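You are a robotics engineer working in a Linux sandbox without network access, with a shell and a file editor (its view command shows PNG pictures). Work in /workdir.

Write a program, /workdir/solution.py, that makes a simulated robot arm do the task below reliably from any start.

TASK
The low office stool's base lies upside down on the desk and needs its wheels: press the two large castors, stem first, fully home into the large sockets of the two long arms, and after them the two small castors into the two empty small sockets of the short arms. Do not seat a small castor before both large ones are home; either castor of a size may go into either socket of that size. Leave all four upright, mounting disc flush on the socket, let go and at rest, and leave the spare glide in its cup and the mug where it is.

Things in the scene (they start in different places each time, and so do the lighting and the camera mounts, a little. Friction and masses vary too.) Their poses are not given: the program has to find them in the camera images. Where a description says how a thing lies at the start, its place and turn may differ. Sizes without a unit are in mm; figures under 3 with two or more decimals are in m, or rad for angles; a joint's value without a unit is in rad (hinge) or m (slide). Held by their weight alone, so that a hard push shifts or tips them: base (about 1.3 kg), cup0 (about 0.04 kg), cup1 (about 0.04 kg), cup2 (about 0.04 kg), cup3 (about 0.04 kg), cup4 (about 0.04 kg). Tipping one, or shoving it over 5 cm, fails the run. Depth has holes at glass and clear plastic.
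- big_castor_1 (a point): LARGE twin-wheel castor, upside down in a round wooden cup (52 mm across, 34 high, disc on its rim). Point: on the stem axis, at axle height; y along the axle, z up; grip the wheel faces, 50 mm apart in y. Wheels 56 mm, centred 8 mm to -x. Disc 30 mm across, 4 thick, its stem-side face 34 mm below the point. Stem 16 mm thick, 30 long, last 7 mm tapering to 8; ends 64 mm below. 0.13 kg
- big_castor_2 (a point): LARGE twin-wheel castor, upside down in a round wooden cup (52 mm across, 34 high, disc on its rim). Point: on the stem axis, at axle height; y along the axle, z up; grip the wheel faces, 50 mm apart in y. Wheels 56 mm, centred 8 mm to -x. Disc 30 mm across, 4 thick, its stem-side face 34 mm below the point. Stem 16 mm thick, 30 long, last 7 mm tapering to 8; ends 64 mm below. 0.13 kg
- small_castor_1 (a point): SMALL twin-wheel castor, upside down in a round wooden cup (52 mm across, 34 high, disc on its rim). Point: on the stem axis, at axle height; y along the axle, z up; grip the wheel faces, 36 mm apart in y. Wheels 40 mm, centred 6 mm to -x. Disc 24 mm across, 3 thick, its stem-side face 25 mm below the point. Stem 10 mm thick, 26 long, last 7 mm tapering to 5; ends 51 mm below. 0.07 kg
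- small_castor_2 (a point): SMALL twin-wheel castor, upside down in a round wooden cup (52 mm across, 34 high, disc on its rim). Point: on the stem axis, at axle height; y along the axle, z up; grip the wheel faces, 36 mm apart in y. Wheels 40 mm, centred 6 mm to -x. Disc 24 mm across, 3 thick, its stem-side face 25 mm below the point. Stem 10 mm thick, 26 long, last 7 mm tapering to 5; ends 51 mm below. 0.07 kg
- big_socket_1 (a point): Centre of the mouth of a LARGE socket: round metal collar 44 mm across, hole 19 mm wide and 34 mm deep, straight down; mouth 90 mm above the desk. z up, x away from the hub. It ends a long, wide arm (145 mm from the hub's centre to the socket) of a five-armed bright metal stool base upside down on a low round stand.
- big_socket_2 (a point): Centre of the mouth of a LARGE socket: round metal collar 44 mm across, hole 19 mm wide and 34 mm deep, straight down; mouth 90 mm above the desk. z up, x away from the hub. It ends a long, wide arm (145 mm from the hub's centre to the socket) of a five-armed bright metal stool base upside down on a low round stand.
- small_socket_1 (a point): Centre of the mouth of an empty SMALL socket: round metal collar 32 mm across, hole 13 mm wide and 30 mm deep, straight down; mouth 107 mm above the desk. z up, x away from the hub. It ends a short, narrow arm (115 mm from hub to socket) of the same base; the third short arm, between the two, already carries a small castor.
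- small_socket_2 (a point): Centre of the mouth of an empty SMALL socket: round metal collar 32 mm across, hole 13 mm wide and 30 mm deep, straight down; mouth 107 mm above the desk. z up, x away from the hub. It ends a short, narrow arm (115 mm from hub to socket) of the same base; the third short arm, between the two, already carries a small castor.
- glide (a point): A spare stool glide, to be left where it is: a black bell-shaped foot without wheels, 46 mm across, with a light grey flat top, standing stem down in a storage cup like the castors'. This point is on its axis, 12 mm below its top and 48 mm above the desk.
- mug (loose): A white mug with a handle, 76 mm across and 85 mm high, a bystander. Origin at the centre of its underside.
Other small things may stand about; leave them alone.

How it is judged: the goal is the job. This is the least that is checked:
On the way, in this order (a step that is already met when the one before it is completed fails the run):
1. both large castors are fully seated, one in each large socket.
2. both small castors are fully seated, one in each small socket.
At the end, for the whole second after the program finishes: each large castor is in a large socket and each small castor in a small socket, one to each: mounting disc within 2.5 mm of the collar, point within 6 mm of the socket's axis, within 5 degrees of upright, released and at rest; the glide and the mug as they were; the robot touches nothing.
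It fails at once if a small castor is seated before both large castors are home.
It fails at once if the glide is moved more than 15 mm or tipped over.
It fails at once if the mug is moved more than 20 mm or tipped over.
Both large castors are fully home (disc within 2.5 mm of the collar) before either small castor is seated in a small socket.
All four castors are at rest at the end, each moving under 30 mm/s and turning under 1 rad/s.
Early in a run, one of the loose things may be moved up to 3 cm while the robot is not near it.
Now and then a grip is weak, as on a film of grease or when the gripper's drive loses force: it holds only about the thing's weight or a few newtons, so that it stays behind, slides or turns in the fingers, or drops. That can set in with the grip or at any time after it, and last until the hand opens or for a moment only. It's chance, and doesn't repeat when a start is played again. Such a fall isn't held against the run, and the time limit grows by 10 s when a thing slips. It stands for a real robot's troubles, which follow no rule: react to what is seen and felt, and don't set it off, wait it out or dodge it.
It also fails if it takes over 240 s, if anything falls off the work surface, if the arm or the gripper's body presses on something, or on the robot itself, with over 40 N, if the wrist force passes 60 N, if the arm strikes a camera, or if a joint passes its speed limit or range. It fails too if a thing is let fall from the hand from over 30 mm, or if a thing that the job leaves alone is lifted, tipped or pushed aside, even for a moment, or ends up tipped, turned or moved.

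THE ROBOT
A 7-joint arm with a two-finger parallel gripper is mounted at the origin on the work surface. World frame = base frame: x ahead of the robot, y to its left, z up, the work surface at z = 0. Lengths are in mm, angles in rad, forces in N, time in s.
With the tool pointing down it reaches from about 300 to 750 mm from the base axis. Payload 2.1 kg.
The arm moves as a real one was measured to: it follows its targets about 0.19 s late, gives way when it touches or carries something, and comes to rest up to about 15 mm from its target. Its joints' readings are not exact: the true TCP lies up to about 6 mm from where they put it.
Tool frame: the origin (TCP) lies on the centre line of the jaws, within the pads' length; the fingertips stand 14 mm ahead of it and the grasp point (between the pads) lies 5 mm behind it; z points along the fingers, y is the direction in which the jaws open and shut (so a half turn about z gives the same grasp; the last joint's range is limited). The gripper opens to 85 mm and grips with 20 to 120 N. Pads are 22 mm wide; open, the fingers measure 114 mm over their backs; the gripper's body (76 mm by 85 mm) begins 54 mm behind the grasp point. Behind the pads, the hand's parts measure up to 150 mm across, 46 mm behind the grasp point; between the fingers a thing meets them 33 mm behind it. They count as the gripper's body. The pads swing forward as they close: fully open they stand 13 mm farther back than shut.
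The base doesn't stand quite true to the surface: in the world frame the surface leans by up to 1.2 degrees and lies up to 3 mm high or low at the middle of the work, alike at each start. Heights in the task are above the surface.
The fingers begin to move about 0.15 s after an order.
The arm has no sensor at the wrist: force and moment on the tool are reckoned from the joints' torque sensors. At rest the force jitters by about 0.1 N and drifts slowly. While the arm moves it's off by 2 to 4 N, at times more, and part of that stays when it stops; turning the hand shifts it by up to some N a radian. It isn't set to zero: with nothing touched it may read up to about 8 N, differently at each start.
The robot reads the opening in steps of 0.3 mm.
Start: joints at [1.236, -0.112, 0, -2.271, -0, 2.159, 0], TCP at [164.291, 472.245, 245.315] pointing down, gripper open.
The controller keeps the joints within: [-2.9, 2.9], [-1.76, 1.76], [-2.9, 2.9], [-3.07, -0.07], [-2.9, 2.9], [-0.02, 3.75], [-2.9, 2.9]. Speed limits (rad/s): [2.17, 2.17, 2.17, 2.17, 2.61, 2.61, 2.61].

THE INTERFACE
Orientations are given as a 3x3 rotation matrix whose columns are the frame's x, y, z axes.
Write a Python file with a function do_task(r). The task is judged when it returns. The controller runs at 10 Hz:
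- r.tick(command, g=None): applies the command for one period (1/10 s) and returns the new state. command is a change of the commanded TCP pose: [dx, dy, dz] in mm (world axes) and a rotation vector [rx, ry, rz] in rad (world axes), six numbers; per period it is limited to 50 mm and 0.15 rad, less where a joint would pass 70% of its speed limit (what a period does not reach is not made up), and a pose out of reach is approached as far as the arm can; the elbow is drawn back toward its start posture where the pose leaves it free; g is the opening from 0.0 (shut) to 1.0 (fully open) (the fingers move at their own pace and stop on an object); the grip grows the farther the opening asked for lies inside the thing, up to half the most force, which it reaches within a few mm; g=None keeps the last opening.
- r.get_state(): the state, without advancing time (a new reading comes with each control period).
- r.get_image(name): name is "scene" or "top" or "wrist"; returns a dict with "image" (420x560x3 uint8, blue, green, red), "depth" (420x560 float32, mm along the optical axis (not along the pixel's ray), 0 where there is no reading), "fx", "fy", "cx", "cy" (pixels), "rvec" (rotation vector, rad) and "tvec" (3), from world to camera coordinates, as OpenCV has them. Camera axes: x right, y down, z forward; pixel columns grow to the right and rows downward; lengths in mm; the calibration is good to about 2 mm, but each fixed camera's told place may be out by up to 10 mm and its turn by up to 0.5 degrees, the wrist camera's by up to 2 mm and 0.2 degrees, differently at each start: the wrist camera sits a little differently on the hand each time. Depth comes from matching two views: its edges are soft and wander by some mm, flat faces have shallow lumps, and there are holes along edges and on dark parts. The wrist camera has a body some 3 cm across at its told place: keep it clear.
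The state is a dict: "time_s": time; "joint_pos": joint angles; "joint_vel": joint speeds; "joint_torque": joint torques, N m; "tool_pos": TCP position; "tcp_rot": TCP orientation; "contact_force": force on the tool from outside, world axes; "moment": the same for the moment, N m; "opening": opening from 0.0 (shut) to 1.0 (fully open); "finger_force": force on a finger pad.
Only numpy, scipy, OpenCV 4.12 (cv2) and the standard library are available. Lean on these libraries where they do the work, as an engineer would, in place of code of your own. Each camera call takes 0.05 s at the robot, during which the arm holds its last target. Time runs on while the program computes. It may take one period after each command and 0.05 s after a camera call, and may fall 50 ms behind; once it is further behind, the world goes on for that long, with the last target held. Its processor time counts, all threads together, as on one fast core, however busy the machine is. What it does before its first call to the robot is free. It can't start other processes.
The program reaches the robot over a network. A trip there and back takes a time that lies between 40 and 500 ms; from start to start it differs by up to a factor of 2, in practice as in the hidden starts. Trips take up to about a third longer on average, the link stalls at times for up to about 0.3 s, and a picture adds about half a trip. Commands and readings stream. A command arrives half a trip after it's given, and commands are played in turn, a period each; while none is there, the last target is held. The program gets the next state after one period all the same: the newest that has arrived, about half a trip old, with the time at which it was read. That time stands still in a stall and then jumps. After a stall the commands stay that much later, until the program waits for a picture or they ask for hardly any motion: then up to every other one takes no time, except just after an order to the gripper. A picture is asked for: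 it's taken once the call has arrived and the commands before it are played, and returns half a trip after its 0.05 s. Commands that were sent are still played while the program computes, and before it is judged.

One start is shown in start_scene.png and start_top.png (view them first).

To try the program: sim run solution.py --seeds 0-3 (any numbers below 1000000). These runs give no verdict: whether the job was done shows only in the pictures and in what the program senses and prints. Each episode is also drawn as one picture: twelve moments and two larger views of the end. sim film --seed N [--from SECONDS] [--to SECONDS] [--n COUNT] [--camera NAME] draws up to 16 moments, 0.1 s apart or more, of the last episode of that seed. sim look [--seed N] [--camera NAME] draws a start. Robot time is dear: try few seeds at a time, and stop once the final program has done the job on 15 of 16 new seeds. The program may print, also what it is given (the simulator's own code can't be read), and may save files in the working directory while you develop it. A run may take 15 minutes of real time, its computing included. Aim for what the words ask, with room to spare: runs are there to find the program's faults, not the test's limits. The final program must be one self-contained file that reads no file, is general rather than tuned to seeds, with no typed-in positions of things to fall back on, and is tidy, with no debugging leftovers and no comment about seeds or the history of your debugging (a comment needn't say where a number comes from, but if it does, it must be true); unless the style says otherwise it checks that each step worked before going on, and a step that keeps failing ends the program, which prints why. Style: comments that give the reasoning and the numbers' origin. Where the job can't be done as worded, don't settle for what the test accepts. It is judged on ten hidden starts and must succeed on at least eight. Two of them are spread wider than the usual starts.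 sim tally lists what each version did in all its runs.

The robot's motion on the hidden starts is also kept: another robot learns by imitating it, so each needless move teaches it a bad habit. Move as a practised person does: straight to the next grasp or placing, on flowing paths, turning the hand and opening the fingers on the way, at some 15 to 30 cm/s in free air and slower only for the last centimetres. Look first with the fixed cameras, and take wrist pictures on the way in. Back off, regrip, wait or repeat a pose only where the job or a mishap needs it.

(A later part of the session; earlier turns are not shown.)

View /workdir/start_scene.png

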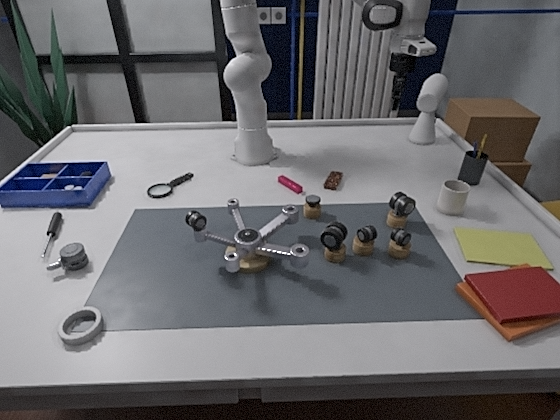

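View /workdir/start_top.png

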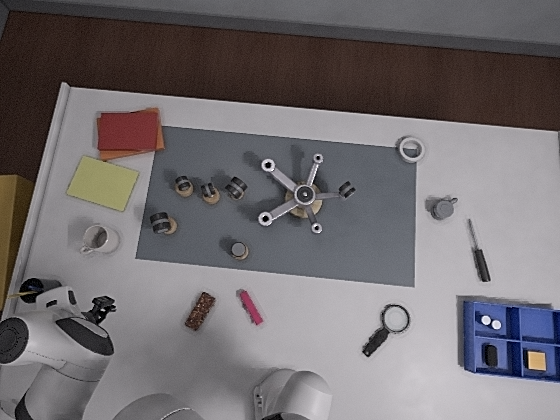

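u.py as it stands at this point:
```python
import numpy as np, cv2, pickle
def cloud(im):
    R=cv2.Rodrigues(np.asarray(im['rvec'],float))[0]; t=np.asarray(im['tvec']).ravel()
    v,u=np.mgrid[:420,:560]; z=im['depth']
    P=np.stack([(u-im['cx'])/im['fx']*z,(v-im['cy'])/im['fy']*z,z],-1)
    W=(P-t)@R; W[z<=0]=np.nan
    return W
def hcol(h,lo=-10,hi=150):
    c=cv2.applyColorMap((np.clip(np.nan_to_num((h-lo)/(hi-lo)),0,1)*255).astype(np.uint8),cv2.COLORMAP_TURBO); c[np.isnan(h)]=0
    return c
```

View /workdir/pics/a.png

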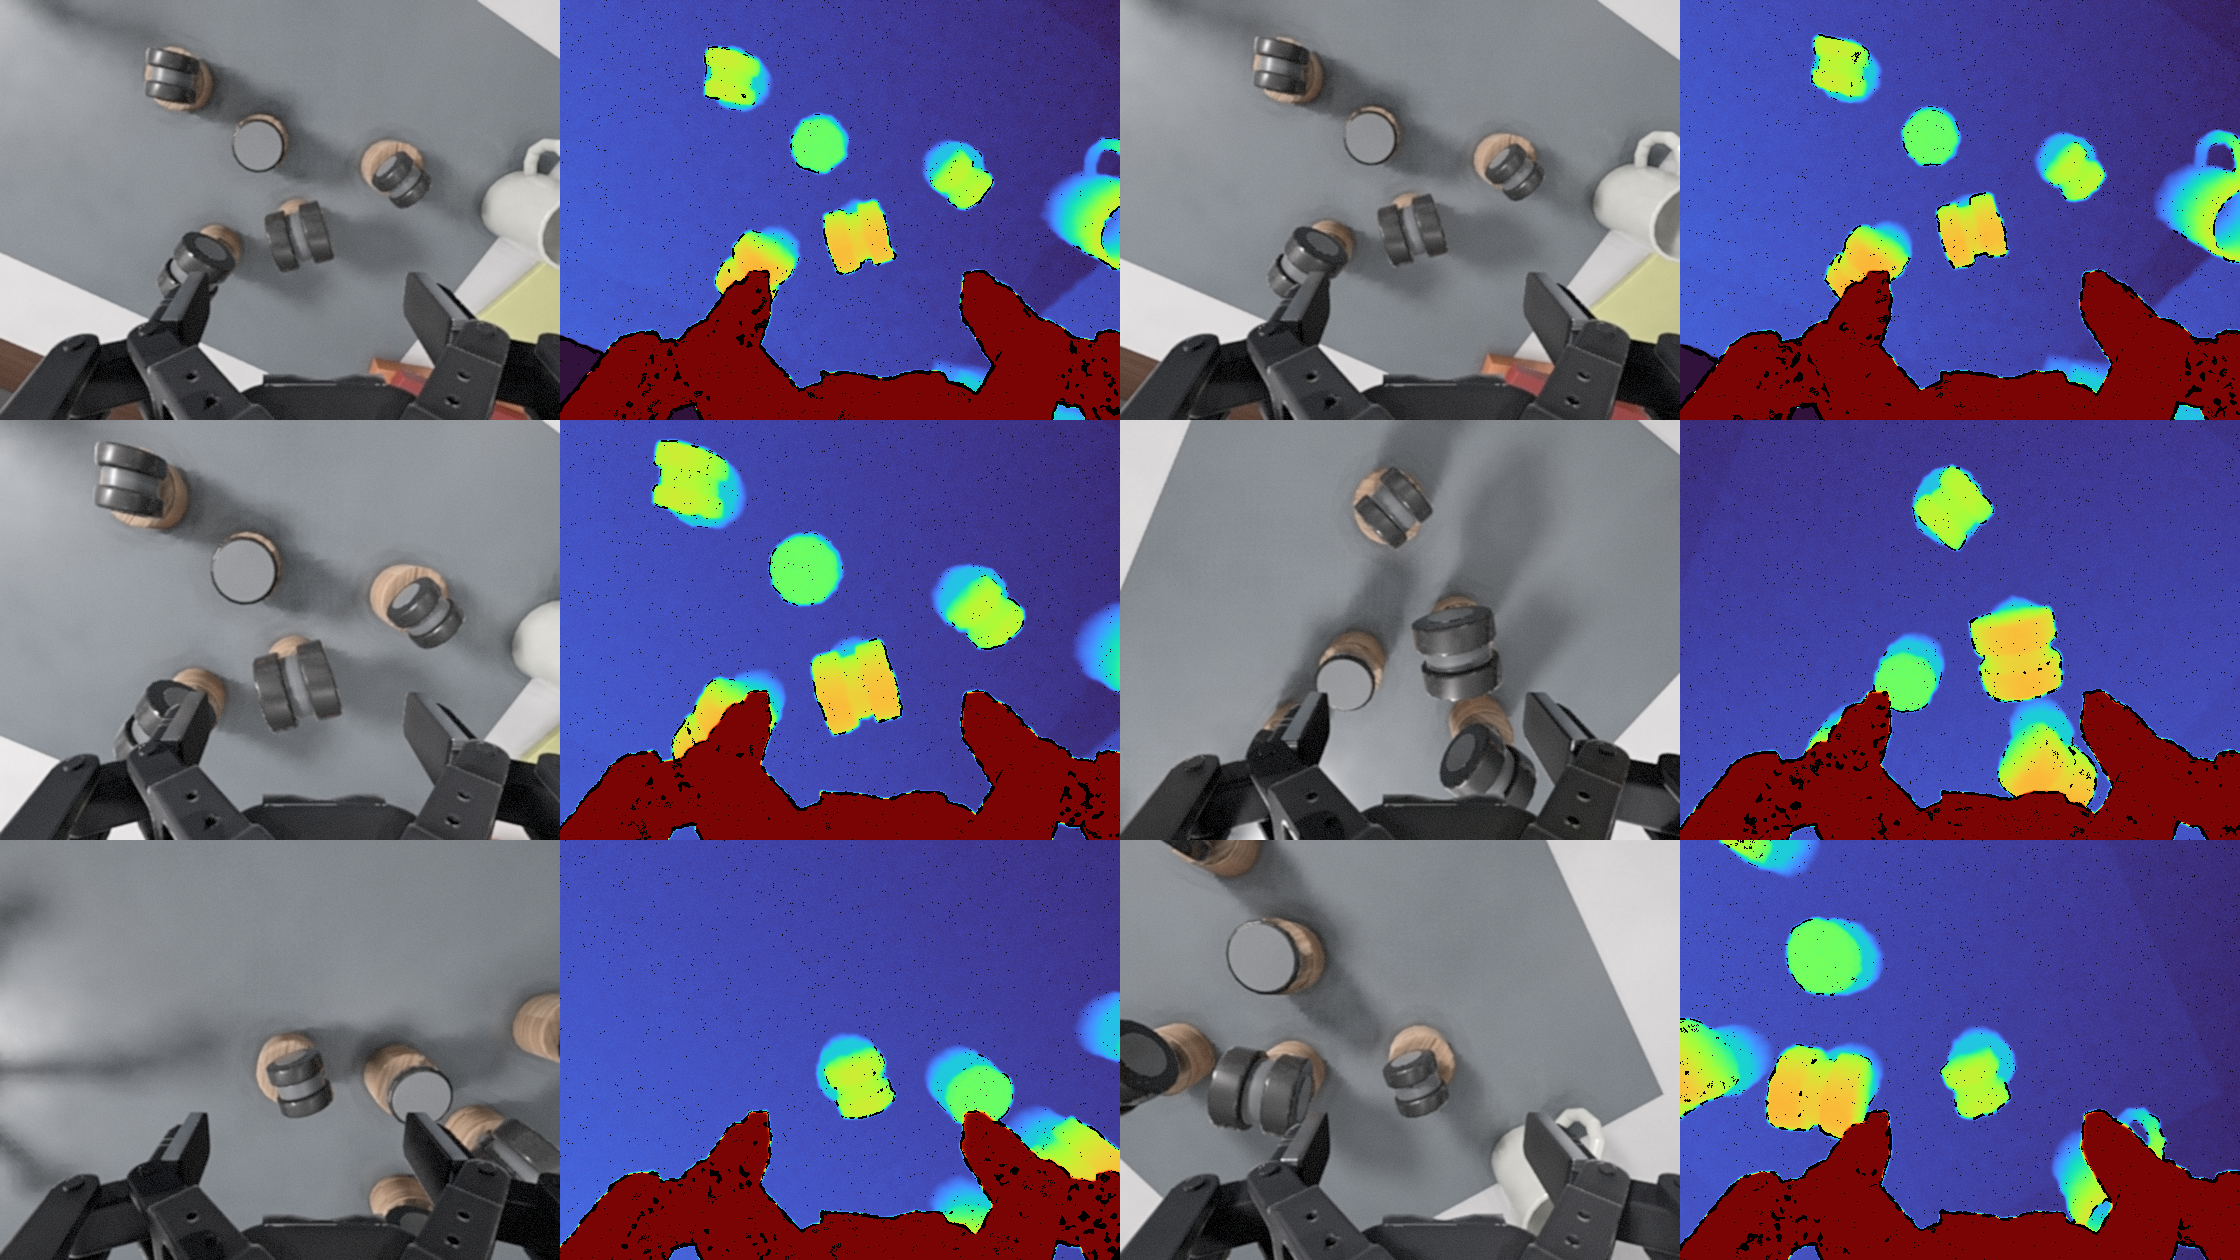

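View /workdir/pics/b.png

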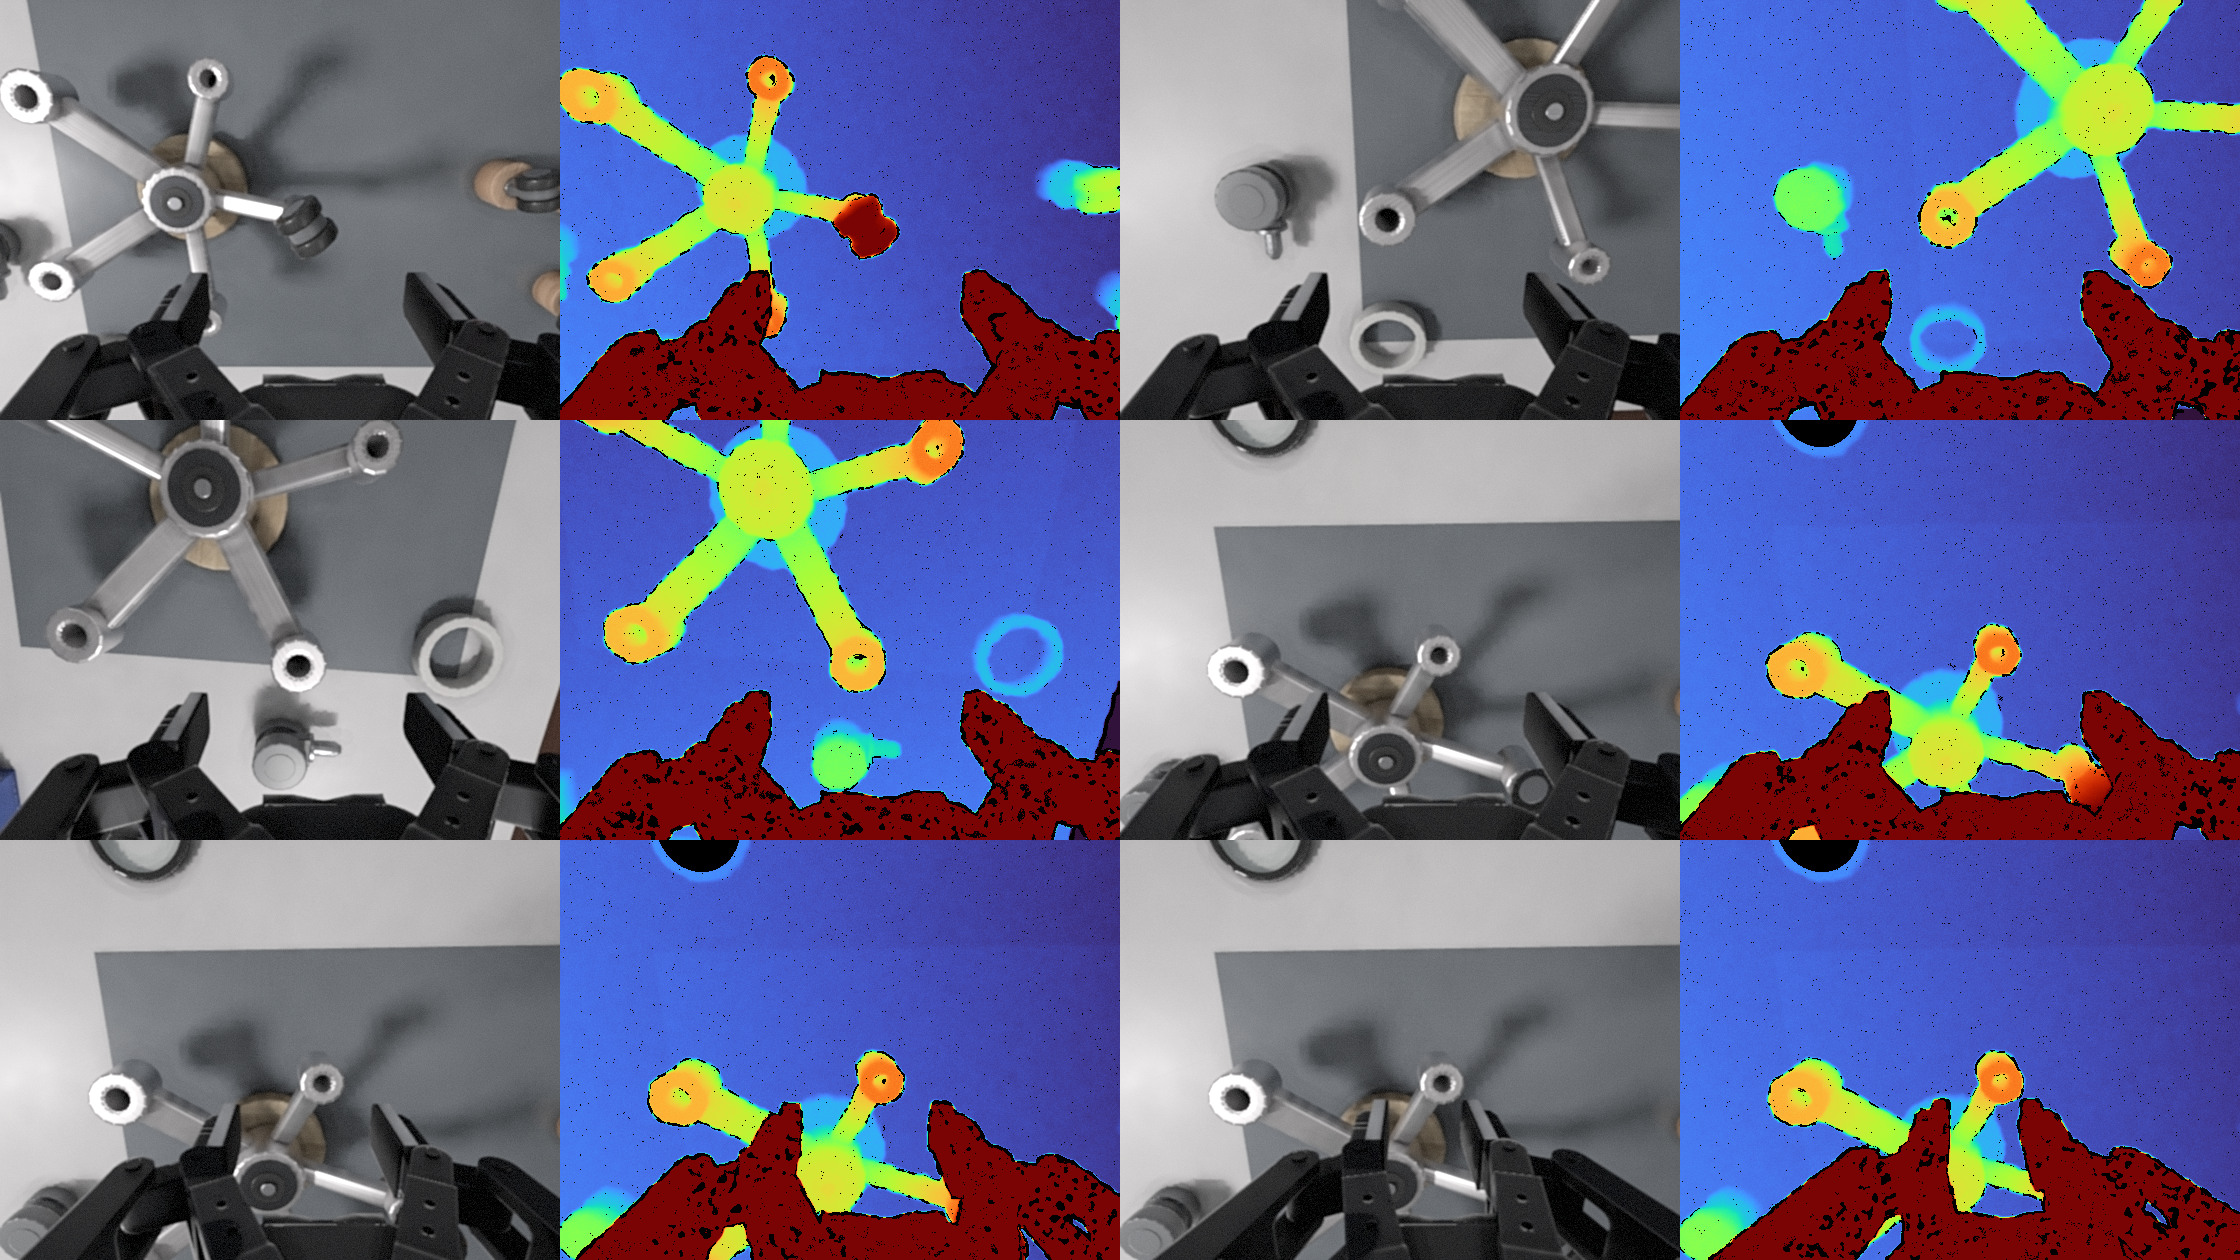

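```bash
cd /workdir; cat > v4.py <<'E'
from u import *
np.set_printoptions(precision=2,suppress=True,linewidth=200)
log,ims=pickle.load(open('data/ex1.pkl','rb'))
def plane(W):
    P=W[::3,::3].reshape(-1,3); P=P[np.isfinite(P[:,2])];P=P[abs(P[:,2])<25]
    A=np.c_[P[:,:2],np.ones(len(P))]; k=np.ones(len(P),bool)
    for t in (10,5,2,1.5):
        c=np.linalg.lstsq(A[k],P[k,2],rcond=None)[0]; k=abs(A@c-P[:,2])<t
    return c,np.std((A@c-P[:,2])[k])
H=[]
for im,s,k in ims:
    W=cloud(im);c,sd=plane(W);print(np.degrees(c[:2]),c@[550,0,1],c@np.r_[s['tool_pos'][:2],1],sd)
    H.append(W[...,2]-W[...,:2]@c[:2]-c[2])
def crop(i,u,v,lo,hi,n=60):
    f=lambda a:cv2.resize(a[v-n:v+n,u-n:u+n],(480,480),interpolation=cv2.INTER_CUBIC)
    return np.vstack([f(ims[i][0]['image']),f(hcol(H[i],lo,hi))])
cv2.imwrite('pics/a.png',np.hstack([crop(2,297,265,50,100),crop(3,335,235,50,100),crop(2,420,185,20,85),crop(2,135,65,20,85)]))
cv2.imwrite('pics/b.png',np.hstack([crop(7,267,217,75,100,40),crop(8,80,215,75,100,40),crop(7,467,264,90,115,40),crop(9,317,233,90,115,40)]))
E
python3 v4.py
```

View /workdir/pics/a.png

View /workdir/pics/b.png

```text
[ 0.87 -0.77] 4.112951482020915 0.8673287391253837 0.6898124024980915
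[ 0.88 -0.78] 4.1598750020704545 0.7785311344938144 0.6967516614721695
[ 0.88 -0.76] 4.205583428743727 0.9340067074856195 0.6617126318385048
[ 0.74 -0.88] 4.814323216864003 0.8587816000614477 0.6591713073630288
[ 0.83 -0.94] 4.873231336239311 2.266258988397118 0.6424701313000375
[ 0.97 -0.52] 4.151054383097336 0.3713627130919974 0.676312432681328
[ 0.63 -1.3 ] 2.395152430845421 4.658440688992287 0.7094381741418287
[ 0.46 -1.41] -0.8854874933580144 7.518754603748686 0.6939074825479522
[ 0.2  -1.38] -0.4798617603930164 7.402744524686716 0.7116582877549366
[ 0.64 -1.41] 1.9252683119645093 5.344760109822497 0.7129667960213866
[ 0.64 -1.41] 1.9723555625763405 5.392568500242534 0.7105304192249375
[ 0.63 -1.41] 1.947779698873064 5.376949369000777 0.7085738414984634
```

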